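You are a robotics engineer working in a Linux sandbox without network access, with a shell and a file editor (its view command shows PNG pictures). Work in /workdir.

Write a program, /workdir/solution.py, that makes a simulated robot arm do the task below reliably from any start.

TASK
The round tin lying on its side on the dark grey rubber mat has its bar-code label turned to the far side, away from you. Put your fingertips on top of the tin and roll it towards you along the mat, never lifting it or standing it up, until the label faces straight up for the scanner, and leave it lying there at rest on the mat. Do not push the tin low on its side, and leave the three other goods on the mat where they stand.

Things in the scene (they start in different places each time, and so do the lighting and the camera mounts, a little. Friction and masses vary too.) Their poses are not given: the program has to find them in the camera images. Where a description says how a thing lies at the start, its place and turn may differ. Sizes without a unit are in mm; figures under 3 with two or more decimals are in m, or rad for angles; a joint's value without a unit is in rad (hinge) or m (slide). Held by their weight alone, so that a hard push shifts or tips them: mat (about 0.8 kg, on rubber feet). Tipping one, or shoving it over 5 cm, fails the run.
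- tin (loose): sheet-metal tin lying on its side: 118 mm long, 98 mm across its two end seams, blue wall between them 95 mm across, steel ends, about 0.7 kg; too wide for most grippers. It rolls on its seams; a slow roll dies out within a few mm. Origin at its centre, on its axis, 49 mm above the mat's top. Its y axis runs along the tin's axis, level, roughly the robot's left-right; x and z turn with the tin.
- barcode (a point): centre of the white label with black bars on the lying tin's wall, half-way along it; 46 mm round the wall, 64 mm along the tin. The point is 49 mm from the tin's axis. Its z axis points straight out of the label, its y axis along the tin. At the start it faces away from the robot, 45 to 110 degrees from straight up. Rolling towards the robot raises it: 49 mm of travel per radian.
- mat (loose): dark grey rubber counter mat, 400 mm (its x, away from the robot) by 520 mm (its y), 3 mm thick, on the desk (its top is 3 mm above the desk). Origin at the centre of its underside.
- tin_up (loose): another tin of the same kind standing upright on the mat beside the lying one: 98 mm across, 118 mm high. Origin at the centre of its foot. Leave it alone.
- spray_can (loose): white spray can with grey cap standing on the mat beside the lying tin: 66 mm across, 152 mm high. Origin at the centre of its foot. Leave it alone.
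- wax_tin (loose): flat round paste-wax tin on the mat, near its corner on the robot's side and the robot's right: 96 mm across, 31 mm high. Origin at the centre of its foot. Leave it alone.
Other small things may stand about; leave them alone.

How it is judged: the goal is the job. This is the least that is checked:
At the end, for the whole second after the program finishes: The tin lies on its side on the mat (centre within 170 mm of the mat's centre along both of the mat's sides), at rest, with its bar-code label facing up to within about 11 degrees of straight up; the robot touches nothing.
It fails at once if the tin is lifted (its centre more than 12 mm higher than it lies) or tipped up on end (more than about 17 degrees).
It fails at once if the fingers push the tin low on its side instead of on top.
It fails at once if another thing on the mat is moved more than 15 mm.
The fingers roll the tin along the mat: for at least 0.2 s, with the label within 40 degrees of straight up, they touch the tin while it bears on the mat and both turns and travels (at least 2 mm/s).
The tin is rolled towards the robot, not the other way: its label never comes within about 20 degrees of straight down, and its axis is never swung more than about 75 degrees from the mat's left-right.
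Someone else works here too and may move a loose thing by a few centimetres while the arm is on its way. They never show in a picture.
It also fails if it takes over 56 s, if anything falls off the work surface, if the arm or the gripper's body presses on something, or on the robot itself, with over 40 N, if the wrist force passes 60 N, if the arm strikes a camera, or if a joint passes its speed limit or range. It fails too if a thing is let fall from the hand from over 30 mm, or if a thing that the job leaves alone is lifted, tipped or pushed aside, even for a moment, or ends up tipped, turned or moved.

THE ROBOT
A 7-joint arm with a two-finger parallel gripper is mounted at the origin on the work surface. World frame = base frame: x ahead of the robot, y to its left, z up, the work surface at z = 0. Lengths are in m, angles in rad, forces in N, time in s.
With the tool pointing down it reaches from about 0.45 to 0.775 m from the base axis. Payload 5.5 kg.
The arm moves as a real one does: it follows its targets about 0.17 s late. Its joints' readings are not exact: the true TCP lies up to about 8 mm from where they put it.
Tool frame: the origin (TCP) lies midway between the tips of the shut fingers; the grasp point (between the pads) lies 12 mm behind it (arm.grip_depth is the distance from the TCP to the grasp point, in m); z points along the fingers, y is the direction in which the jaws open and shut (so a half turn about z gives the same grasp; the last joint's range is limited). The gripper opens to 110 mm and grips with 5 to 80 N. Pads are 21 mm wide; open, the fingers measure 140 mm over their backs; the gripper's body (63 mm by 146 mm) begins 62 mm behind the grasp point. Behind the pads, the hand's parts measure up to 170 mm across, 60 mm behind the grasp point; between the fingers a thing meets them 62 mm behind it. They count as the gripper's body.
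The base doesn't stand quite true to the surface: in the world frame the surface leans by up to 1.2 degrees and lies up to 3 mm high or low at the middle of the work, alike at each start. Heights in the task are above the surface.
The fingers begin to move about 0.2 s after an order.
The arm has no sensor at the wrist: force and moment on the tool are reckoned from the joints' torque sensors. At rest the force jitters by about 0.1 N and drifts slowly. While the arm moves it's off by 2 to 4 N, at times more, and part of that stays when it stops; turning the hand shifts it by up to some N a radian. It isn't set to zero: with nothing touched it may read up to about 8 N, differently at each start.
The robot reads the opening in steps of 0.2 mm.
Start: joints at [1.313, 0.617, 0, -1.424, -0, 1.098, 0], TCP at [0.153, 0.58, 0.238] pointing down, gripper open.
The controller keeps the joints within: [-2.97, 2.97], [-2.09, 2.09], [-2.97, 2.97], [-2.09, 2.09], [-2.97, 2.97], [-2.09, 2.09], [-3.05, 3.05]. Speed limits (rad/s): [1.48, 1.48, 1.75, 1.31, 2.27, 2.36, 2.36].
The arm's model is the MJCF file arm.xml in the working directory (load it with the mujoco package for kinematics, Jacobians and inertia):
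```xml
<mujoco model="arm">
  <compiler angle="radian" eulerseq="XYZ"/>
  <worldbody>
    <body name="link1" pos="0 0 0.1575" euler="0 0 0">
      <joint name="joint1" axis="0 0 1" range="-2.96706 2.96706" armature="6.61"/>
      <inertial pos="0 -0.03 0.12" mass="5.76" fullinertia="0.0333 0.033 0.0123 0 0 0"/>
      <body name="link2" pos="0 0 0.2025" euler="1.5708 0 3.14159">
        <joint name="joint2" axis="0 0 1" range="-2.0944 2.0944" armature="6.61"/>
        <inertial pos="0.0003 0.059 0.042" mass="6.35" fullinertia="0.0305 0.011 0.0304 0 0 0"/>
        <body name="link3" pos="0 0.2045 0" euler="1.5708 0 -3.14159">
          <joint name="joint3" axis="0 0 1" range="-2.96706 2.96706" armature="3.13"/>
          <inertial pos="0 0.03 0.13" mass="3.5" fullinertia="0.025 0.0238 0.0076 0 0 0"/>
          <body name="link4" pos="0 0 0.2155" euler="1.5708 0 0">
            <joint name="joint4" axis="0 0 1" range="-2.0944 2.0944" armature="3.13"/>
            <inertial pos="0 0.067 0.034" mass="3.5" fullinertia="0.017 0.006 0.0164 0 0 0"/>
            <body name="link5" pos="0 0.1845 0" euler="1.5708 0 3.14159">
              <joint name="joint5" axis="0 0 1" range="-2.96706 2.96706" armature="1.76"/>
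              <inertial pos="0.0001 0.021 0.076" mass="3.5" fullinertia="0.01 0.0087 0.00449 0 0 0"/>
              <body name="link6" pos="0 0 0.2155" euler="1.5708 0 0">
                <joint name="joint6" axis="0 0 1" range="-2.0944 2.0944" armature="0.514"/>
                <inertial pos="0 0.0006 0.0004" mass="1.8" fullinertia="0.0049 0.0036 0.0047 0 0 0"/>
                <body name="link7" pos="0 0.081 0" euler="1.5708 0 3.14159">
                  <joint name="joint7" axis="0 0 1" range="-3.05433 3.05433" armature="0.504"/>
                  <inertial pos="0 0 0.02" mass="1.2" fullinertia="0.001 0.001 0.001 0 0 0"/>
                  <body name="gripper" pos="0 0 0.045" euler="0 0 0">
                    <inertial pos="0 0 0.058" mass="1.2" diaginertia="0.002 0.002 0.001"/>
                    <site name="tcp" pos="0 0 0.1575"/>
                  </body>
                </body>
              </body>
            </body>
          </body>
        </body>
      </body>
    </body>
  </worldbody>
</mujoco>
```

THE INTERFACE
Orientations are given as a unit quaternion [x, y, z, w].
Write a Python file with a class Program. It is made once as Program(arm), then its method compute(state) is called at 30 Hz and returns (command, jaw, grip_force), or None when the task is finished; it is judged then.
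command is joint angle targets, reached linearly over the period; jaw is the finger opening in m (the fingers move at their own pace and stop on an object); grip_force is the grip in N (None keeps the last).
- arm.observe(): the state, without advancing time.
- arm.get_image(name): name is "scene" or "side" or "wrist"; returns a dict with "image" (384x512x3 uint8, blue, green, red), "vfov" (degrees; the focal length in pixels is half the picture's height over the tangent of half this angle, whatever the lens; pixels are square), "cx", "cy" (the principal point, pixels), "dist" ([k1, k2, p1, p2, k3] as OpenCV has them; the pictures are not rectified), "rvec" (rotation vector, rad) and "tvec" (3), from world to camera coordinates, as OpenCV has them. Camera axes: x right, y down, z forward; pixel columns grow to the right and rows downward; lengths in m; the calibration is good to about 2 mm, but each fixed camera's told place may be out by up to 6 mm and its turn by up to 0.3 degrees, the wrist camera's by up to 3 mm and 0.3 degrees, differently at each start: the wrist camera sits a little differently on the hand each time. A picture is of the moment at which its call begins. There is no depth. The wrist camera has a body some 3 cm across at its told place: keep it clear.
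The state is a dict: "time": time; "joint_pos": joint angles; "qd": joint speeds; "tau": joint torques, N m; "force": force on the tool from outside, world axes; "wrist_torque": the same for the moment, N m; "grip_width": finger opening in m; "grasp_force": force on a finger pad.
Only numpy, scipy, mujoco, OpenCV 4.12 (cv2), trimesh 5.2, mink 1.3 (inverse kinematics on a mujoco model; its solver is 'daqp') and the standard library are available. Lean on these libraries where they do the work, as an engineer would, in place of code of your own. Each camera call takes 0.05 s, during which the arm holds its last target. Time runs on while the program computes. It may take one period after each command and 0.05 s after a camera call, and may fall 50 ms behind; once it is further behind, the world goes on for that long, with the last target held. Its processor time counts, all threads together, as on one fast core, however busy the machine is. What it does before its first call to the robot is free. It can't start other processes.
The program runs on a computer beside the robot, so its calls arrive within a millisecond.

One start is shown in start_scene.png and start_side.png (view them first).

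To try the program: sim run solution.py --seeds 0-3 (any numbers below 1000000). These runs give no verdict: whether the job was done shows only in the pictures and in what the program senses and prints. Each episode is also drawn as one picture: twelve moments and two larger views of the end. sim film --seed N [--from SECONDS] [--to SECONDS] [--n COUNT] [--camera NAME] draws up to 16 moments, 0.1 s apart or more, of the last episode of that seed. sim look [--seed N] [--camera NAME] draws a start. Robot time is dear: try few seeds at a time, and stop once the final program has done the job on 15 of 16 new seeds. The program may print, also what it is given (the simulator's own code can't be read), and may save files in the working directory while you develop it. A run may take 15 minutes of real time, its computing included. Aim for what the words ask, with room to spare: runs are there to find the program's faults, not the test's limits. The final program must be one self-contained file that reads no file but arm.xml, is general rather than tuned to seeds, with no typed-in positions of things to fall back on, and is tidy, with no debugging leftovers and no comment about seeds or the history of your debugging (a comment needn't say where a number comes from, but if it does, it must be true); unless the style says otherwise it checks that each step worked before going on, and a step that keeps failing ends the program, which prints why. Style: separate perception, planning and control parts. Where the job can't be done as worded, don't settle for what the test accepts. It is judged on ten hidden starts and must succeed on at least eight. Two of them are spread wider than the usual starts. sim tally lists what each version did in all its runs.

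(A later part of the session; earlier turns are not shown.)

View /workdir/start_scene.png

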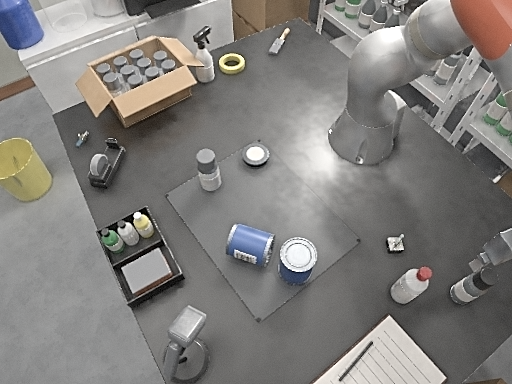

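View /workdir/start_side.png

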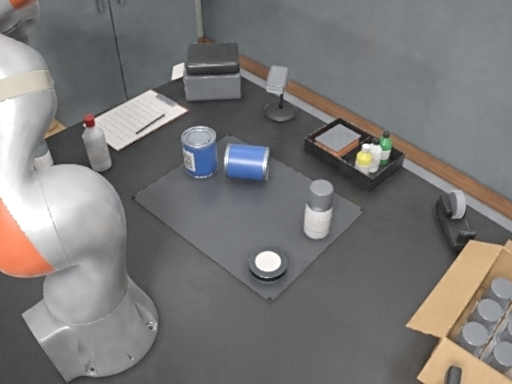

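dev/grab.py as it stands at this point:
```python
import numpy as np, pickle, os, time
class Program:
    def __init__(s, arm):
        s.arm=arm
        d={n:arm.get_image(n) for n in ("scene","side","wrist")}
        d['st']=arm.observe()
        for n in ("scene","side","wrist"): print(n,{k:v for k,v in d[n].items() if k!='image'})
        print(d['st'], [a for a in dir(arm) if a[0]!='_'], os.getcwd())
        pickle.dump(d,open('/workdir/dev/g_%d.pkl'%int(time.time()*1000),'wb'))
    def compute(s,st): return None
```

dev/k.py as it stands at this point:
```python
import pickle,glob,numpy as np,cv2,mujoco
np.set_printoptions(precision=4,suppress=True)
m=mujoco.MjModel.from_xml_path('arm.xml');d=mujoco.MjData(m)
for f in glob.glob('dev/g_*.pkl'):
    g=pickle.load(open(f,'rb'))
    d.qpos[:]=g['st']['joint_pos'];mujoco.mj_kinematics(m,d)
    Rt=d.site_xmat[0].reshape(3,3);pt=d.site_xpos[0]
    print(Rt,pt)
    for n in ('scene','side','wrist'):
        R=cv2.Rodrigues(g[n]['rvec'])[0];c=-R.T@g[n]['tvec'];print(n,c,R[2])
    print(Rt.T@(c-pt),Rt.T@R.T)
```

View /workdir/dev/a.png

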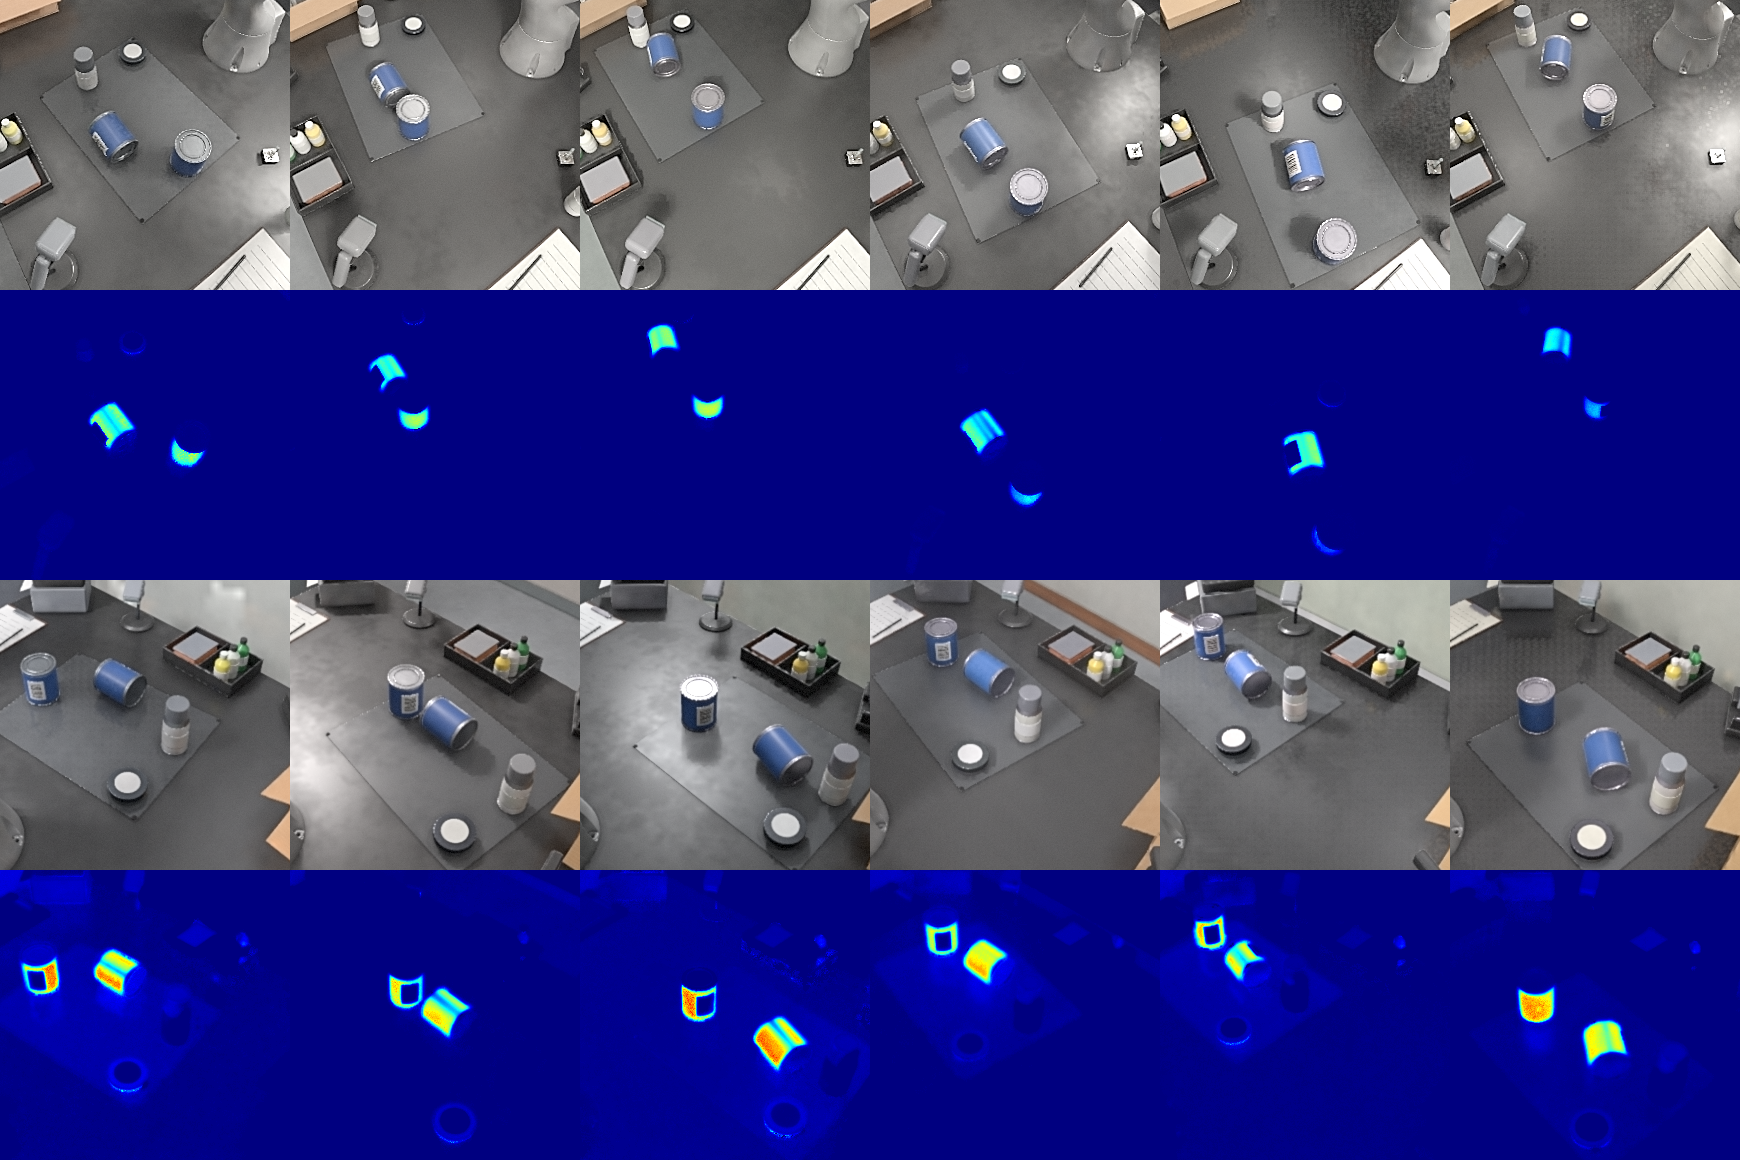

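```bash
cd /workdir; sed -i '/print/d' dev/grab.py; sim run dev/grab.py --seeds 2-11 | grep -c ran
cat > dev/perc.py <<'E'
from dataclasses import dataclass, replace
import cv2, numpy as np
from scipy.ndimage import map_coordinates, gaussian_filter1d
from scipy.optimize import least_squares
UP=np.array([0.,0,1])
SEAM_RADIUS=.049; WALL_RADIUS=.0475; TIN_LENGTH=.118; BLUE_HALF_LENGTH=.055; MAT_TOP=.003
class View:
    def __init__(self, shot):
        self.image=shot["image"]
        self.focal=self.image.shape[0]/2/np.tan(np.radians(shot["vfov"])/2)
        self.K=np.array([[self.focal,0,shot["cx"]],[0,self.focal,shot["cy"]],[0,0,1]])
        self.dist=np.asarray(shot["dist"],float)
        self.R=cv2.Rodrigues(np.asarray(shot["rvec"],float))[0]
        self.eye=-self.R.T@shot["tvec"]
        b,_,r=cv2.split(self.image.astype(np.float32))
        self.blue=(b-r)/(b+r+20)
    def project(self,p):
        c=(p-self.eye)@self.R.T
        xy=c[...,:2]/c[...,2:]
        r2=np.minimum((xy**2).sum(-1,keepdims=True),1)
        return xy*(1+self.dist[0]*r2)*self.focal+self.K[:2,2]
    def unproject(self,px,z):
        xy=cv2.undistortPoints(np.array(px,float).reshape(-1,1,2),self.K,self.dist).reshape(-1,2)
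        d=np.c_[xy,np.ones(len(xy))]@self.R
        return self.eye+d*((z-self.eye[2])/d[:,2])[:,None]
def sample(img,px,cval=np.nan):
    return map_coordinates(img,[px[...,1],px[...,0]],order=1,cval=cval)
def wall(axis,e1,e2):
    a,s=np.meshgrid(np.linspace(0,2*np.pi,16,endpoint=False),np.linspace(-.8,.8,5)*BLUE_HALF_LENGTH)
    n=np.outer(np.cos(a),e1)+np.outer(np.sin(a),e2)
    return WALL_RADIUS*n+np.outer(s,axis),n
def score(views,centres,pts,n):
    tot=0
    for v in views:
        p=centres[:,None]+pts
        d=v.eye-p; w=np.maximum((d*n).sum(-1)/np.linalg.norm(d,axis=-1),0)
        tot=tot+(w*sample(np.clip(v.blue/.16,0,1),v.project(p),0)).sum(1)/w.sum(1)
    return tot/len(views)
E
cat > dev/t1.py <<'E'
import sys;sys.path.insert(0,'dev')
from perc import *
import pickle,glob,time
np.set_printoptions(precision=3,suppress=True)
tiles=[]
for f in sorted(glob.glob('dev/g_*.pkl')):
    g=pickle.load(open(f,'rb'));V=[View(g[n]) for n in('scene','side')]
    row=[]
    X,Y=np.meshgrid(np.arange(.95,.25,-.0025),np.arange(.4,-.4,-.0025),indexing='ij')
    P=np.stack([X,Y,0*X+.003],-1)
    px=V[0].project(P).astype(np.float32)
    tiles.append(cv2.remap(V[0].image,px[...,0],px[...,1],cv2.INTER_LINEAR))
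    G=np.stack(np.meshgrid(np.arange(.35,.9,.008),np.arange(-.4,.4,.008),[.052]),-1).reshape(-1,3)
    ok=np.all([sample(cv2.dilate(v.blue,np.ones((15,15))),v.project(G),0)>.1 for v in V],0);G=G[ok]
    best=[]
    for yaw in np.radians(np.arange(-60,61,5)):
        fw=np.array([np.cos(yaw),np.sin(yaw),0]);s=score(V,G,*wall(np.cross(UP,fw),UP,fw));best.append((s.max(),np.degrees(yaw),G[s.argmax()]))
    b=max(best,key=lambda t:t[0])
    G2=G+[0,0,.01];s=score(V,G2,*wall(UP,[1,0,0],[0,1,0]));s2=np.where(np.linalg.norm(G2-b[2],axis=1)>.09,s,0)
    u=G2[s2.argmax()];y=np.radians(b[1]);d=u-b[2]
    print(f[-8:],'%.2f %.0f'%b[:2],b[2],'up %.2f %.2f'%(s.max(),s2.max()),u,'rel fwd %.3f ax %.3f'%(d@[np.cos(y),np.sin(y),0],d@[-np.sin(y),np.cos(y),0]))
cv2.imwrite('dev/a.png',np.vstack([np.hstack(tiles[i:i+4]) for i in(0,4,8)]))
E
python dev/t1.py
```

View /workdir/dev/a.png

```text
10
3060.pkl 0.92 5 [0.574 0.104 0.052] up 0.84 0.84 [0.422 0.264 0.062] rel fwd -0.137 ax 0.173
3068.pkl 0.91 20 [ 0.574 -0.176  0.052] up 0.82 0.82 [0.566 0.016 0.062] rel fwd 0.058 ax 0.183
1444.pkl 0.85 -20 [0.55  0.208 0.052] up 0.56 0.43 [0.486 0.144 0.062] rel fwd -0.038 ax -0.082
1541.pkl 0.84 -5 [ 0.542 -0.104  0.052] up 0.77 0.77 [0.542 0.048 0.062] rel fwd -0.013 ax 0.151
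1611.pkl 0.95 0 [0.574 0.12  0.052] up 0.74 0.65 [0.558 0.328 0.062] rel fwd -0.016 ax 0.208
1741.pkl 0.93 -15 [ 0.526 -0.24   0.052] up 0.81 0.81 [0.502 0.024 0.062] rel fwd -0.092 ax 0.249
5593.pkl 0.90 -35 [ 0.454 -0.16   0.052] up 0.70 0.70 [0.438 0.08  0.062] rel fwd -0.151 ax 0.187
6598.pkl 0.83 25 [ 0.486 -0.056  0.052] up 0.83 0.83 [0.462 0.192 0.062] rel fwd 0.083 ax 0.235
7359.pkl 0.83 25 [0.534 0.272 0.052] up 0.72 0.53 [0.454 0.392 0.062] rel fwd -0.022 ax 0.143
7593.pkl 0.93 25 [0.518 0.096 0.052] up 0.81 0.81 [0.518 0.28  0.062] rel fwd 0.078 ax 0.167
0128.pkl 0.91 10 [0.494 0.024 0.052] up 0.81 0.81 [0.574 0.176 0.062] rel fwd 0.105 ax 0.136
0480.pkl 0.92 -15 [ 0.47  -0.088  0.052] up 0.85 0.85 [0.502 0.152 0.062] rel fwd -0.031 ax 0.240
```

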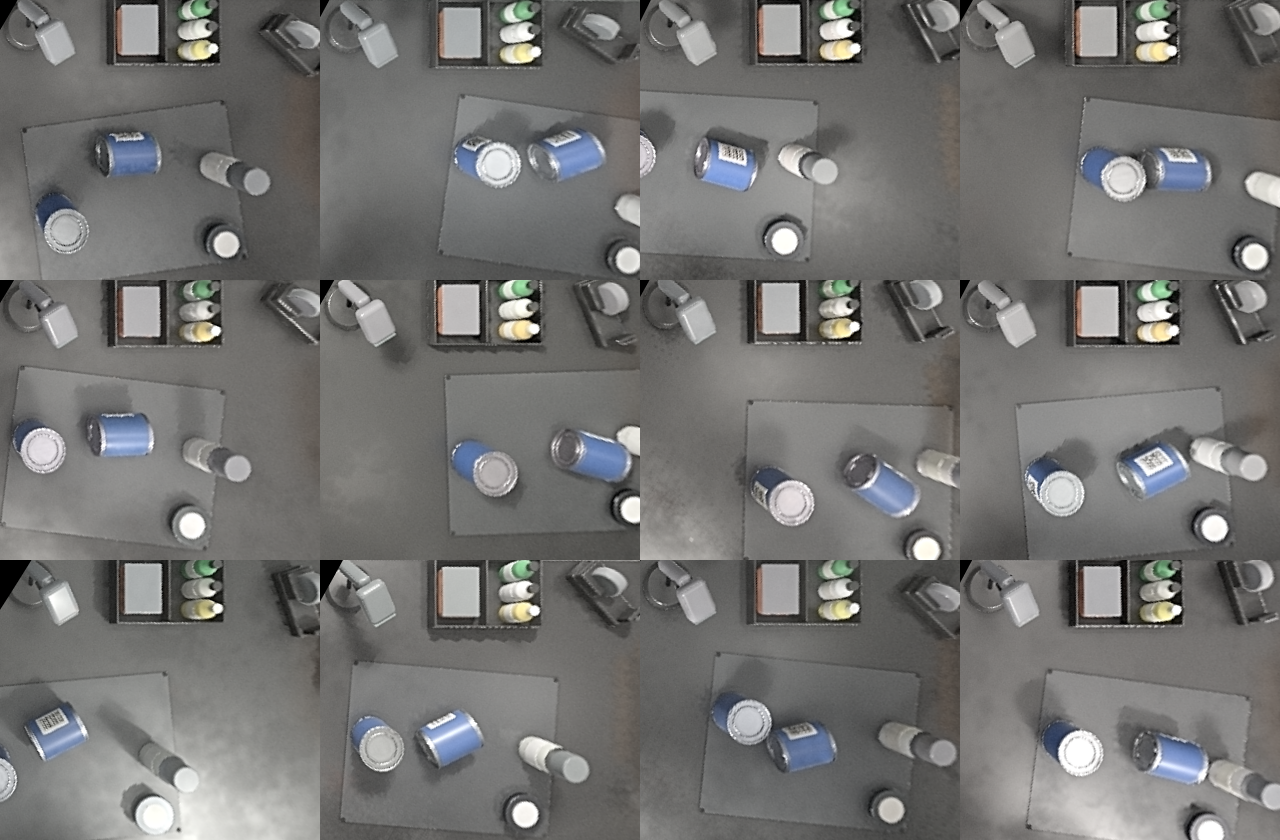

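```bash
cd /workdir; cat > solution.py <<'E'
"""Roll a lying tin towards the robot with the fingertips until its label faces up.

The fixed cameras find the tin and the wrist camera measures its pose and the
label's angle. The shut fingertips then press lightly on top of the tin and
follow its surface in short strokes, with a fresh look before each one.
"""
from dataclasses import dataclass, replace

import cv2
import mink
import mujoco
import numpy as np
from scipy.ndimage import gaussian_filter1d, map_coordinates
from scipy.optimize import least_squares
from scipy.spatial.transform import Rotation

PERIOD = 1 / 30
UP = np.array([0.0, 0.0, 1.0])

SEAM_RADIUS = 0.049
WALL_RADIUS = 0.0475
BLUE_HALF_LENGTH = 0.055
AXIS_HEIGHT = 0.003 + SEAM_RADIUS
LABEL_HALF_ANGLE = 0.023 / WALL_RADIUS
TIP_HALF_WIDTH = 0.0105


class Failure(Exception):
    """A step that did not work; the message says why."""


@dataclass(frozen=True)
class Tin:
    """Pose of the lying tin. Angles round its wall count from the top to the far side."""
    centre: np.ndarray
    yaw: float

    @property
    def away(self):
        return np.array([np.cos(self.yaw), np.sin(self.yaw), 0.0])

    @property
    def axis(self):
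        return np.array([-np.sin(self.yaw), np.cos(self.yaw), 0.0])

    def normal(self, angle):
        angle = np.asarray(angle)[..., None]
        return np.sin(angle) * self.away + np.cos(angle) * UP

    def wall(self, angle, along):
        return (self.centre + WALL_RADIUS * self.normal(angle)
                + np.asarray(along)[..., None] * self.axis)

    def rolled(self, turn):
        """The pose after rolling towards the robot by `turn` radians."""
        return replace(self, centre=self.centre - SEAM_RADIUS * turn * self.away)


# ---------------------------------------------------------------- perception

BLUE_LEVEL = 0.07


class View:
    """A calibrated picture, reduced to how blue each pixel is."""

    def __init__(self, shot, hand=None):
        image = shot["image"].astype(np.float32)
        self.chroma = image[..., 0] - image[..., 2]
        self.blueness = self.chroma / (image[..., 0] + image[..., 2] + 20)
        self.focal = image.shape[0] / 2 / np.tan(np.radians(shot["vfov"]) / 2)
        self.principal = np.array([shot["cx"], shot["cy"]])
        self.dist = np.asarray(shot["dist"], float)
        self.rotation = cv2.Rodrigues(np.asarray(shot["rvec"], float))[0]
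        self.eye = -self.rotation.T @ np.asarray(shot["tvec"], float)
        self.hand = hand

    def project(self, points):
        local = (points - self.eye) @ self.rotation.T
        x, y = local[..., 0] / local[..., 2], local[..., 1] / local[..., 2]
        k1, k2, p1, p2, k3 = self.dist
        r2 = np.minimum(x * x + y * y, 1.0)
        radial = 1 + r2 * (k1 + r2 * (k2 + r2 * k3))
        u = x * radial + 2 * p1 * x * y + p2 * (r2 + 2 * x * x)
        v = y * radial + 2 * p2 * x * y + p1 * (r2 + 2 * y * y)
        return self.focal * np.stack([u, v], -1) + self.principal

    def facing(self, points, normals):
        """Cosine between each surface normal and the line of sight."""
        sight = self.eye - points
        return (sight * normals).sum(-1) / np.linalg.norm(sight, axis=-1)

    def behind_fingers(self, points):
        """Which points the shut fingers may hide from the wrist camera."""
        if self.hand is None:
            return np.zeros(points.shape[:-1], bool)
        eye = (self.eye - self.hand.position) @ self.hand.rotation
        sight = (points - self.eye) @ self.hand.rotation
        hidden = np.zeros(points.shape[:-1], bool)
        for face in (-0.015, 0.0, 0.015):
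            reach = (face - eye[0]) / np.maximum(sight[..., 0], 1e-6)
            crossing = eye + reach[..., None] * sight
            hidden |= (crossing[..., 2] < 0.004) & (np.abs(crossing[..., 1]) < 0.022)
        return hidden


def sample(image, pixels, outside=np.nan):
    return map_coordinates(image, [pixels[..., 1], pixels[..., 0]], order=1, cval=outside)


def search_tin(views, x_range, y_range):
    """The lying pose, out of a grid, whose visible wall is bluest in all the views."""
    centres = np.stack(np.meshgrid(np.arange(*x_range, 0.01), np.arange(*y_range, 0.01),
                                   [AXIS_HEIGHT]), -1).reshape(-1, 3)
    angle, along = (grid.ravel() for grid in np.meshgrid(
        np.radians(np.arange(-120, 121, 20)), np.linspace(-0.9, 0.9, 5) * BLUE_HALF_LENGTH))
    masks = [np.clip(view.blueness / BLUE_LEVEL - 0.5, 0, 1) for view in views]

    def scores(centres, yaw):
        shape = Tin(np.zeros(3), yaw)
        points = centres[:, None] + shape.wall(angle, along)
        total = 0.0
        for view, mask in zip(views, masks):
            area = np.maximum(view.facing(points, shape.normal(angle)), 0)
            total += (area * sample(mask, view.project(points), 0)).sum(1) / area.sum(1)
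        return total / len(views)

    centres = centres[np.argsort(-scores(centres, 0.0))[:200]]
    yaws = np.radians(np.arange(-70, 71, 7))
    table = np.array([scores(centres, yaw) for yaw in yaws])
    if table.max() < 0.5:
        return None
    best_yaw, best_centre = np.unravel_index(table.argmax(), table.shape)
    return Tin(centres[best_centre], yaws[best_yaw])


def outline(view, tin):
    """Points on the outline of the blue wall, and points just along the outline from them."""
    sight = view.eye - tin.centre
    across, up = sight @ tin.away, sight @ UP
    middle = np.arctan2(across, up)
    half = np.arccos(WALL_RADIUS / np.hypot(across, up))
    line = np.linspace(-0.88, 0.88, 24) * BLUE_HALF_LENGTH
    arc = middle + np.linspace(-0.8, 0.8, 24) * half
    ones = np.ones_like(line)
    angle = np.array([(middle + half) * ones, arc[::-1], (middle - half) * ones, arc])
    along = np.array([line, BLUE_HALF_LENGTH * ones, line[::-1], -BLUE_HALF_LENGTH * ones])
    return tin.wall(angle, along)


def find_edges(view, tin, reach):
    """Where the blue ends, searching `reach` metres to either side of the tin's outline."""
    points = outline(view, tin)
    pixels = view.project(points)
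    tangent = np.gradient(pixels, axis=1)
    outward = np.stack([-tangent[..., 1], tangent[..., 0]], -1)
    outward /= np.linalg.norm(outward, axis=-1, keepdims=True)
    outward *= np.sign(((pixels - pixels.mean((0, 1))) * outward).sum(-1, keepdims=True))
    span = reach * view.focal / np.linalg.norm(view.eye - tin.centre) + 3
    steps = np.arange(-span, span, 0.25)
    rays = pixels[..., None, :] + steps[:, None] * outward[..., None, :]
    blue = sample(view.blueness, rays, 0)
    fall = -gaussian_filter1d(blue, 4, axis=-1, order=1, mode="nearest")
    beyond = np.maximum.accumulate(blue[..., ::-1], -1)[..., ::-1]
    peak = fall.argmax(-1)
    inside = np.take_along_axis(blue, np.maximum(peak - 12, 0)[..., None], -1)[..., 0]
    outside = np.take_along_axis(beyond, np.minimum(peak + 12, len(steps) - 1)[..., None], -1)[..., 0]
    in_sight = np.isfinite(sample(view.blueness, rays[..., [0, -1], :])).all(-1)
    in_sight &= ~view.behind_fingers(points)
    found = in_sight & (inside > BLUE_LEVEL) & (outside < 0.5 * inside)
    return pixels + steps[peak][..., None] * outward, outward, found, in_sight


def fit_tin(view, tin):
    """Refine a pose on the outline in a wrist picture; None if the outline isn't there."""
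    pose = np.append(tin.centre, tin.yaw)
    for reach in (0.014, 0.007, 0.003):
        edges, outward, found, in_sight = find_edges(view, Tin(pose[:3], pose[3]), reach)
        if found.sum() < 25:
            return None

        def misfit(pose):
            pixels = view.project(outline(view, Tin(pose[:3], pose[3])))
            return ((pixels - edges) * outward).sum(-1)

        pose = least_squares(
            lambda pose: np.append(misfit(pose)[found], (pose[2] - tin.centre[2]) / 0.003),
            pose, loss="soft_l1", x_scale=[0.001, 0.001, 0.001, 0.02], max_nfev=20).x
    agree = found & (np.abs(misfit(pose)) < 2.0)
    if agree.sum() < 0.55 * in_sight.sum() or abs(pose[2] - AXIS_HEIGHT) > 0.025:
        return None
    return Tin(pose[:3], pose[3])


def read_label(view, tin):
    """The label's angle from straight up, or None if none of it shows.

    The label is where the middle of the wall is less blue than the bands at its
    ends. Glints run the whole length of the tin, so they cancel in the ratio.
    """
    angles = np.radians(np.arange(-90, 150, 0.5))

    def band(along):
        points = tin.wall(angles[:, None], along)
        chroma = sample(view.chroma, view.project(points))
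        seen = np.isfinite(chroma) & ~view.behind_fingers(points)
        return np.where(seen, chroma, 0).sum(1) / np.maximum(seen.sum(1), 1), seen.sum(1) >= 3

    end = np.linspace(0.038, 0.049, 8)
    middle, middle_seen = band(np.linspace(-0.027, 0.027, 28))
    ends, ends_seen = band(np.concatenate([-end, end]))
    facing = view.facing(tin.wall(angles, 0.0), tin.normal(angles))
    weight = facing * (middle_seen & ends_seen & (facing > 0.2) & (ends > 10))
    paper = np.clip(1 - middle / np.maximum(ends, 1), 0, 1)
    covered = np.abs(angles[:, None] - angles) < LABEL_HALF_ANGLE
    evidence = covered @ (weight * (2 * paper - 1))
    if evidence.max() < 1.0:
        return None
    return float(np.median(angles[evidence > evidence.max() - 1e-6]))


# ------------------------------------------------------------------ planning

CONTACT_ANGLE = np.radians(16)
WRIST_CLEARANCE = 0.44
HOVER = 0.012
SURVEY_HEIGHT = 0.13


@dataclass(frozen=True)
class Hand:
    """Pose of the tool frame."""
    position: np.ndarray
    rotation: np.ndarray

    def raised(self, height):
        return replace(self, position=self.position + height * UP)


class Kinematics:
    def __init__(self):
        self.model = mujoco.MjModel.from_xml_path("arm.xml")
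        self.configuration = mink.Configuration(self.model)
        self.tool = mink.FrameTask("tcp", "site", position_cost=1.0, orientation_cost=0.3)
        self.elbow = mink.PostureTask(self.model, cost=[0, 0, 0.003, 0, 0, 0, 0])
        self.elbow.set_target(np.zeros(self.model.nq))
        self.limits = [mink.ConfigurationLimit(self.model, min_distance_from_limits=0.02)]
        data = self.configuration.data
        self.shoulder = data.body("link2").xpos.copy()
        self.wrist_to_tcp = np.linalg.norm(data.site("tcp").xpos - data.body("link6").xpos)

    def forward(self, joints):
        self.configuration.update(np.asarray(joints))
        site = self.configuration.data.site("tcp")
        return Hand(site.xpos.copy(), site.xmat.reshape(3, 3).copy())

    def inverse(self, hand, joints):
        """Joint angles for a hand pose close to the pose at `joints`."""
        self.configuration.update(np.asarray(joints))
        self.tool.set_target(mink.SE3.from_rotation_and_translation(
            mink.SO3.from_matrix(hand.rotation), hand.position))
        for _ in range(10):
            step = mink.solve_ik(self.configuration, [self.tool, self.elbow], 1.0, "daqp",
                                 damping=1e-5, limits=self.limits)
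            self.configuration.integrate_inplace(step, 1.0)
            if np.linalg.norm(self.tool.compute_error(self.configuration)) < 5e-5:
                break
        if np.linalg.norm(self.tool.compute_error(self.configuration)[:3]) > 0.003:
            raise Failure(f"the arm cannot reach {hand.position.round(3)}")
        return self.configuration.q

    def too_close(self, hand):
        """Whether the elbow would have to fold further than it can."""
        wrist = hand.position - self.wrist_to_tcp * hand.rotation[:, 2]
        return np.linalg.norm(wrist - self.shoulder) < WRIST_CLEARANCE


def hand_rotation(tin, lean):
    """Jaws along the tin's axis, camera on the far side, wrist leaning away from the robot."""
    fingers = -tin.normal(lean)
    return np.column_stack([np.cross(tin.axis, fingers), tin.axis, fingers])


def least_lean(kinematics, poses_at):
    """The smallest lean of the hand at which the arm can fold enough for all the poses."""
    for lean in np.radians(np.arange(0, 41, 2)):
        if not any(kinematics.too_close(hand) for hand in poses_at(lean)):
            return lean
    raise Failure("the tin is too close to the robot's base")


def plan_survey(kinematics, tin):
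    """A pose from which the wrist camera sees the tin, its far side and its surroundings."""
    def pose(lean):
        position = tin.centre + (WALL_RADIUS + SURVEY_HEIGHT) * tin.normal(lean) + 0.03 * tin.away
        return Hand(position, hand_rotation(tin, lean))

    return pose(least_lean(kinematics, lambda lean: [pose(lean)]))


@dataclass(frozen=True)
class Stroke:
    """The fingertips riding on the tin, without slip, while it rolls by `turn`.

    The phase is the tin's rotation relative to the fingertips. While the tips'
    flat end lies on the wall the tin rolls along it; before and after that they
    pivot on an edge, which the wall carries round.
    """
    tin: Tin
    lean: float
    first_phase: float
    turn: float

    def hand(self, progress):
        phase = self.first_phase - progress * self.turn
        flat = TIP_HALF_WIDTH / WALL_RADIUS
        on_flat = np.clip(phase - self.lean, -flat, flat)
        rotation = hand_rotation(self.tin, self.lean)
        contact = self.tin.rolled(progress * self.turn).wall(phase - on_flat, 0.0)
        return Hand(contact - WALL_RADIUS * on_flat * rotation[:, 0], rotation)


def plan_stroke(kinematics, tin, label):
    """The next of the fewest equal strokes that bring the label up, touching only near the top."""
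    def stroke(lean):
        flat = TIP_HALF_WIDTH / WALL_RADIUS
        near = -CONTACT_ANGLE - flat
        far = CONTACT_ANGLE + (flat if lean < CONTACT_ANGLE else -flat)
        turn = label / np.ceil(abs(label) / (far - near))
        return Stroke(tin, lean, (near + far + turn) / 2, turn)

    return stroke(least_lean(kinematics, lambda lean: map(stroke(lean).hand, (0.0, 1.0))))


def ease(duration):
    """Minimum-jerk progress from 0 to 1, one value per control period."""
    t = np.linspace(0, 1, int(np.ceil(duration / PERIOD)) + 1)[1:]
    return t ** 3 * (10 - 15 * t + 6 * t ** 2)


def plan_move(start, goal):
    """Hand poses, one per control period, along an arc round the base from start to goal."""
    def polar(hand):
        x, y, z = hand.position
        bearing = np.arctan2(y, x)
        turned = Rotation.from_rotvec(-bearing * UP) * Rotation.from_matrix(hand.rotation)
        return np.array([np.hypot(x, y), bearing, z]), turned

    (first, first_turn), (last, last_turn) = polar(start), polar(goal)
    twist = (first_turn.inv() * last_turn).as_rotvec()
    distance = np.linalg.norm(goal.position - start.position)
    duration = max(0.4, 2.3 * abs(last[1] - first[1]), 2.3 * np.linalg.norm(twist),
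                   3.6 * np.sqrt(distance))
    for progress in ease(duration):
        radius, bearing, z = first + progress * (last - first)
        swing = Rotation.from_rotvec(bearing * UP)
        rotation = swing * first_turn * Rotation.from_rotvec(progress * twist)
        yield Hand(swing.apply([radius, 0, z]), rotation.as_matrix())


# ------------------------------------------------------------------- control

GRIP_FORCE = 20.0
TOUCH_SPEED = 0.006
TOUCH_FORCE = 4.0
PRESS_FORCE = 10.0
FORCE_LIMIT = 35.0
PRESS_GAIN = 0.0002
ROLL_RATE = 0.35
LABEL_TOLERANCE = np.radians(3)
TIME_LIMIT = 46.0


class Program:
    def __init__(self, arm):
        self.arm = arm
        self.kinematics = Kinematics()
        self.state = arm.observe()
        self.joints = np.array(self.state["joint_pos"])
        self.hand = self.kinematics.forward(self.joints)
        self.script = self.run()

    def compute(self, state):
        self.state = state
        try:
            next(self.script)
        except StopIteration:
            return None
        return self.joints, 0.0, GRIP_FORCE

    def run(self):
        try:
            yield from self.turn_label_up()
        except Failure as failure:
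            print(f"Stopped: {failure}")
            yield from self.move(self.hand.raised(0.04))

    def turn_label_up(self):
        tin = search_tin([View(self.arm.get_image(name)) for name in ("scene", "side")],
                         (0.3, 0.85), (-0.5, 0.5))
        if tin is None:
            raise Failure("the fixed cameras show no lying tin")
        yield from self.move(self.hand.raised(0.05))
        tin, label = yield from self.survey(tin)
        while abs(label) > LABEL_TOLERANCE:
            if self.state["time"] > TIME_LIMIT:
                raise Failure("out of time")
            stroke = plan_stroke(self.kinematics, tin, label)
            yield from self.move(stroke.hand(0).raised(HOVER))
            yield from self.hold(0.35)
            seen, label = self.look(tin)
            if seen is None:
                tin, label = yield from self.survey(tin)
                continue
            moved = np.linalg.norm((seen.centre - tin.centre)[:2])
            tin = seen
            if moved > 0.004:
                continue
            stroke = replace(stroke, tin=tin)
            yield from self.roll(stroke)
            yield from self.hold(0.35)
            tin, label = self.look(tin.rolled(stroke.turn))
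        yield from self.move(self.hand.raised(0.05))
        yield from self.hold(0.35)
        self.look(tin)

    def survey(self, tin):
        yield from self.move(plan_survey(self.kinematics, tin))
        yield from self.hold(0.35)
        view = self.wrist_view()
        x, y, _ = tin.centre
        tin = search_tin([view], (x - 0.1, x + 0.1), (y - 0.1, y + 0.1))
        return self.measure(view, tin)

    def wrist_view(self):
        hand = self.kinematics.forward(self.arm.observe()["joint_pos"])
        return View(self.arm.get_image("wrist"), hand)

    def look(self, tin):
        return self.measure(self.wrist_view(), tin)

    def measure(self, view, tin):
        tin = fit_tin(view, tin)
        return tin, tin and read_label(view, tin)

    def roll(self, stroke):
        readings = []
        for _ in self.hold(0.2):
            readings.append(self.state["force"])
            yield
        bias = np.mean(readings, 0)
        start = stroke.hand(0)
        height = (self.hand.position - start.position)[2]
        yield from self.move(start.raised(height))
        while (self.state["force"] - bias)[2] < TOUCH_FORCE:
            height -= TOUCH_SPEED * PERIOD
            if height < -0.012:
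                raise Failure("the fingers did not meet the tin")
            yield self.command(start.raised(height))
        for progress in np.concatenate([np.zeros(15), ease(0.8 + abs(stroke.turn) / ROLL_RATE), np.ones(8)]):
            force = self.state["force"] - bias
            if np.linalg.norm(force) > FORCE_LIMIT:
                raise Failure("too much force")
            height += PRESS_GAIN * (force[2] - PRESS_FORCE) * PERIOD
            self.height = height
            yield self.command(stroke.hand(progress).raised(height))
        yield from self.move(stroke.hand(1).raised(HOVER))

    def command(self, hand):
        self.joints = self.kinematics.inverse(hand, self.joints)
        self.hand = hand

    def move(self, goal):
        for hand in plan_move(self.hand, goal):
            yield self.command(hand)

    def hold(self, duration):
        for _ in range(round(duration / PERIOD)):
            yield
E
cat > dev/tail.py <<'E'

import pickle as _p, time as _t
_P=Program
class _Arm:
    def __init__(s,a): s.a=a; s.shots=[]
    def observe(s): return s.a.observe()
    def get_image(s,n):
        st=s.a.observe(); r=s.a.get_image(n); s.shots.append((n,st,r)); return r
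class Program(_P):
    def __init__(s,arm):
        s.log=[]; s.meas=[]; s.k2=Kinematics(); s.saved=False
        super().__init__(_Arm(arm))
    def measure(s,view,tin):
        r=super().measure(view,tin)
        t,l=r if r else (None,None)
        s.meas.append((len(s.arm.shots)-1,tin and (tin.centre,tin.yaw),t and (t.centre,t.yaw),l))
        print('  t=%.1f'%s.state['time'], t and (np.round(t.centre*1000,1),round(np.degrees(t.yaw),1)), l is not None and round(np.degrees(l),1))
        return r
    def roll(s,stroke,*a):
        print('  stroke lean %.0f turn %.1f'%(np.degrees(stroke.lean),np.degrees(stroke.turn)))
        return (yield from super().roll(stroke,*a))
    def compute(s,st):
        try: r=super().compute(st)
        except Exception:
            import traceback; traceback.print_exc(); r=None
        s.log.append(np.r_[st['time'],st['force'],s.hand.position,s.k2.forward(st['joint_pos']).position,st['joint_pos']])
        if r is None:
            for n in('scene','side'): s.arm.get_image(n)
            c=s.arm.shots[0][2]['tvec']
            fn='/workdir/dev/r_%d.pkl'%int(_t.time()*1000); print(fn)
            _p.dump(dict(log=np.array(s.log),shots=s.arm.shots,meas=s.meas),open(fn,'wb'))
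        return r
E
cat solution.py dev/tail.py > dev/run.py; sim run dev/run.py --seeds 0
```

```text
seed 0: ran (6.51 s, 0.12 s of it while the program computed)
  peaks (forces smoothed over 0.04 s; joint_speed as a share of its limit): {'wrist_N': 1.04, 'joint_speed': 0.54}
  printed:
    Traceback (most recent call last):
      File "/workdir/dev/run.py", line 502, in compute
        try: r=super().compute(st)
               ~~~~~~~~~~~~~~~^^^^
      File "/workdir/dev/run.py", line 386, in compute
        next(self.script)
        ~~~~^^^^^^^^^^^^^
      File "/workdir/dev/run.py", line 393, in run
        yield from self.turn_label_up()
      File "/workdir/dev/run.py", line 405, in turn_label_up
        while abs(label) > LABEL_TOLERANCE:
              ~~~^^^^^^^
    TypeError: bad operand type for abs(): 'NoneType'
      t=5.1 None False
    /workdir/dev/r_1799216067872.pkl
seed 0 drawn, picture: /workdir/pics/film_13_0.png
1 run
```

```bash
cd /workdir; cat > dev/v.py <<'E'
import sys;sys.path.insert(0,'.')
from solution import *
import pickle,glob
K=Kinematics()
def draw(f,idx=None):
    g=pickle.load(open(f,'rb'));T=[]
    for k,(i,p,t,l) in enumerate(g['meas']):
        if idx and k not in idx: continue
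        n,st,sh=g['shots'][i];v=View(sh,K.forward(st['joint_pos']));im=sh['image'].copy()
        if p:
            tin=fit_tin(v,Tin(*p)); lab=tin and read_label(v,tin)
            t0=tin or Tin(*p)
            e,o,fo,ins=find_edges(v,t0,.003 if tin else .014)
            for q,s in zip(v.project(outline(v,t0)).reshape(-1,2),ins.ravel()): cv2.circle(im,tuple(np.round(q).astype(int)),1,(0,0,255) if s else (0,255,255),-1)
            for q in e[fo]: cv2.circle(im,tuple(np.round(q).astype(int)),1,(0,255,0),-1)
            if lab is not None:
                for a in(-1,1):
                    q=np.round(v.project(tin.wall(lab+a*LABEL_HALF_ANGLE,np.array([-.04,.04])))).astype(int);cv2.line(im,tuple(q[0]),tuple(q[1]),(255,0,255),1)
                cv2.putText(im,'%.1f'%np.degrees(lab),(5,20),0,.6,(0,255,255),2)
        T.append(im)
    return T
if __name__=='__main__':
    F=sorted(glob.glob('dev/r_*.pkl'));T=[]
    for a in sys.argv[1:]: T+=draw(F[int(a)])
    T=T[:12]
    while len(T)%3: T.append(T[0]*0)
    cv2.imwrite('dev/a.png',np.vstack([np.hstack(T[i:i+3]) for i in range(0,len(T),3)]))
E
python dev/v.py -1
```

View /workdir/dev/a.png

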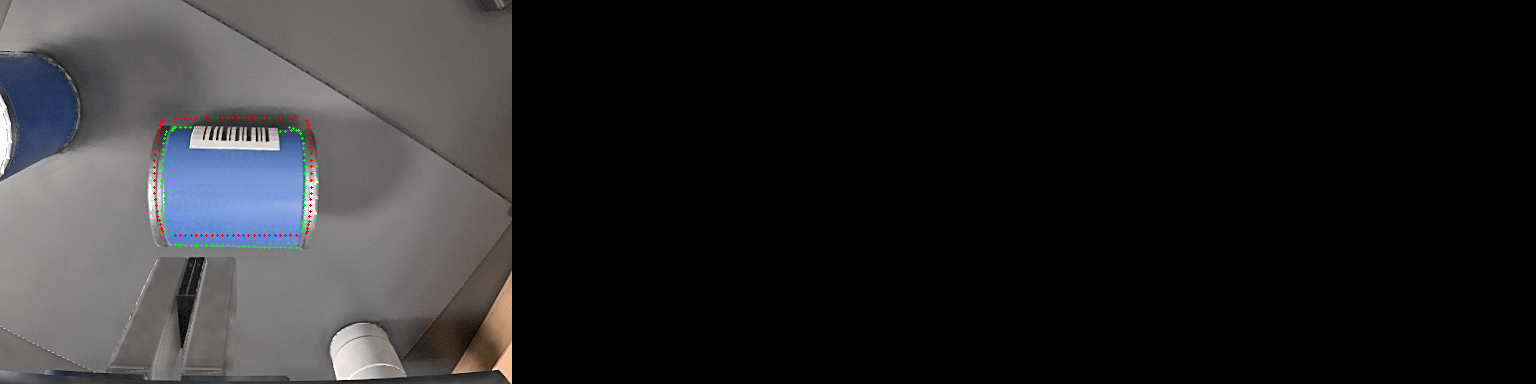

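```bash
cd /workdir; cat > dev/l.py <<'E'
import sys;sys.path.insert(0,'.')
import solution as S
from solution import *
import pickle,glob
K=Kinematics()
g=pickle.load(open(sorted(glob.glob('dev/r_*.pkl'))[-1],'rb'))
i,p,t,l=g['meas'][0];n,st,sh=g['shots'][i];v=View(sh,K.forward(st['joint_pos']))
for L in(.050,.051,.052,.053):
    S.BLUE_HALF_LENGTH=L;t=fit_tin(v,Tin(*p))
    if t:
        e,o,f,ins=find_edges(v,t,.003);m=((v.project(outline(v,t))-e)*o).sum(-1)
        print(L,t,[np.median(m[k][f[k]]).round(2) for k in range(4)],f.sum(1),np.degrees(read_label(v,t)))
cv2.imwrite('dev/a.png',cv2.resize(sh['image'][100:384,90:350],None,fx=4,fy=4,interpolation=cv2.INTER_CUBIC))
E
python dev/l.py
```

View /workdir/dev/a.png

```text
0.05 Tin(centre=array([ 0.58247735, -0.1825825 ,  0.05559704]), yaw=np.float64(0.34709192706998093)) [np.float64(0.57), np.float64(-0.05), np.float64(0.2), np.float64(-0.05)] [ 6 21  8 24] 80.0
0.051 Tin(centre=array([ 0.58096705, -0.1828689 ,  0.05115163]), yaw=np.float64(0.34080217814484437)) [np.float64(-0.48), np.float64(0.15), np.float64(-0.35), np.float64(0.02)] [ 6 21  8 24] 81.0
0.052 Tin(centre=array([ 0.57953209, -0.18298094,  0.04712548]), yaw=np.float64(0.3389749653265071)) [np.float64(-1.4), np.float64(0.6), np.float64(-0.9), np.float64(0.1)] [ 6 22  8 24] 81.5
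0.053 Tin(centre=array([ 0.57848695, -0.18303572,  0.04267137]), yaw=np.float64(0.338757867778004)) [np.float64(-1.7), np.float64(0.8), np.float64(-2.2), np.float64(0.3)] [ 6 22  8 24] 82.0
```

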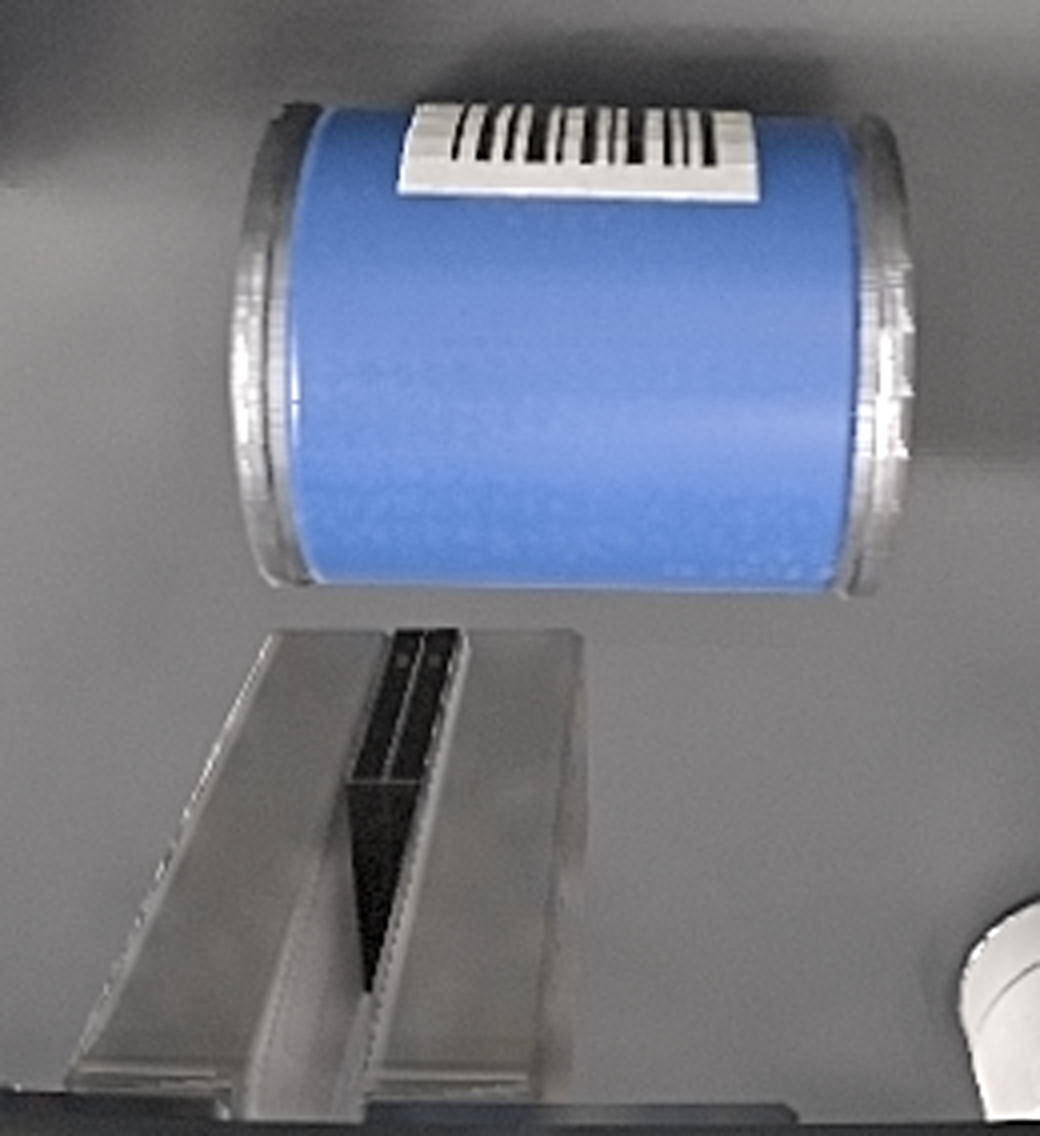

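```bash
cd /workdir; sed -i 's/^BLUE_HALF_LENGTH = 0.055/BLUE_HALF_LENGTH = 0.0505/; s/np.linspace(0.038, 0.049, 8)/np.linspace(0.037, 0.046, 8)/' solution.py
cat solution.py dev/tail.py > dev/run.py; sim run dev/run.py --seeds 0; python dev/v.py -1; python -c "import matplotlib" 
```

View /workdir/dev/a.png

```text
seed 0: ran (24.76 s, 0.12 s of it while the program computed)
  peaks (forces smoothed over 0.04 s; joint_speed as a share of its limit): {'wrist_N': 16.76, 'joint_speed': 0.55}
  printed:
      t=5.1 (array([ 581.8, -182.4,   53.5]), np.float64(19.7)) 80.0
      t=6.7 (array([ 582. , -183.1,   54.3]), np.float64(19.7)) 81.0
      stroke lean 0 turn 40.0
      t=13.8 (array([ 549.6, -194.8,   53.9]), np.float64(19.3)) 41.0
      t=14.8 (array([ 549.7, -194.6,   54.3]), np.float64(20.0)) 40.5
      stroke lean 0 turn 41.0
      t=22.1 (array([ 516.5, -206.6,   53.7]), np.float64(19.1)) -0.5
      t=23.3 (array([ 516.6, -206.4,   53.4]), np.float64(19.3)) -0.5
    /workdir/dev/r_1799216141481.pkl
seed 0 drawn, picture: /workdir/pics/film_14_0.png
1 run
Traceback (most recent call last):
  File "<string>", line 1, in <module>
    import matplotlib
ModuleNotFoundError: No module named 'matplotlib'
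```

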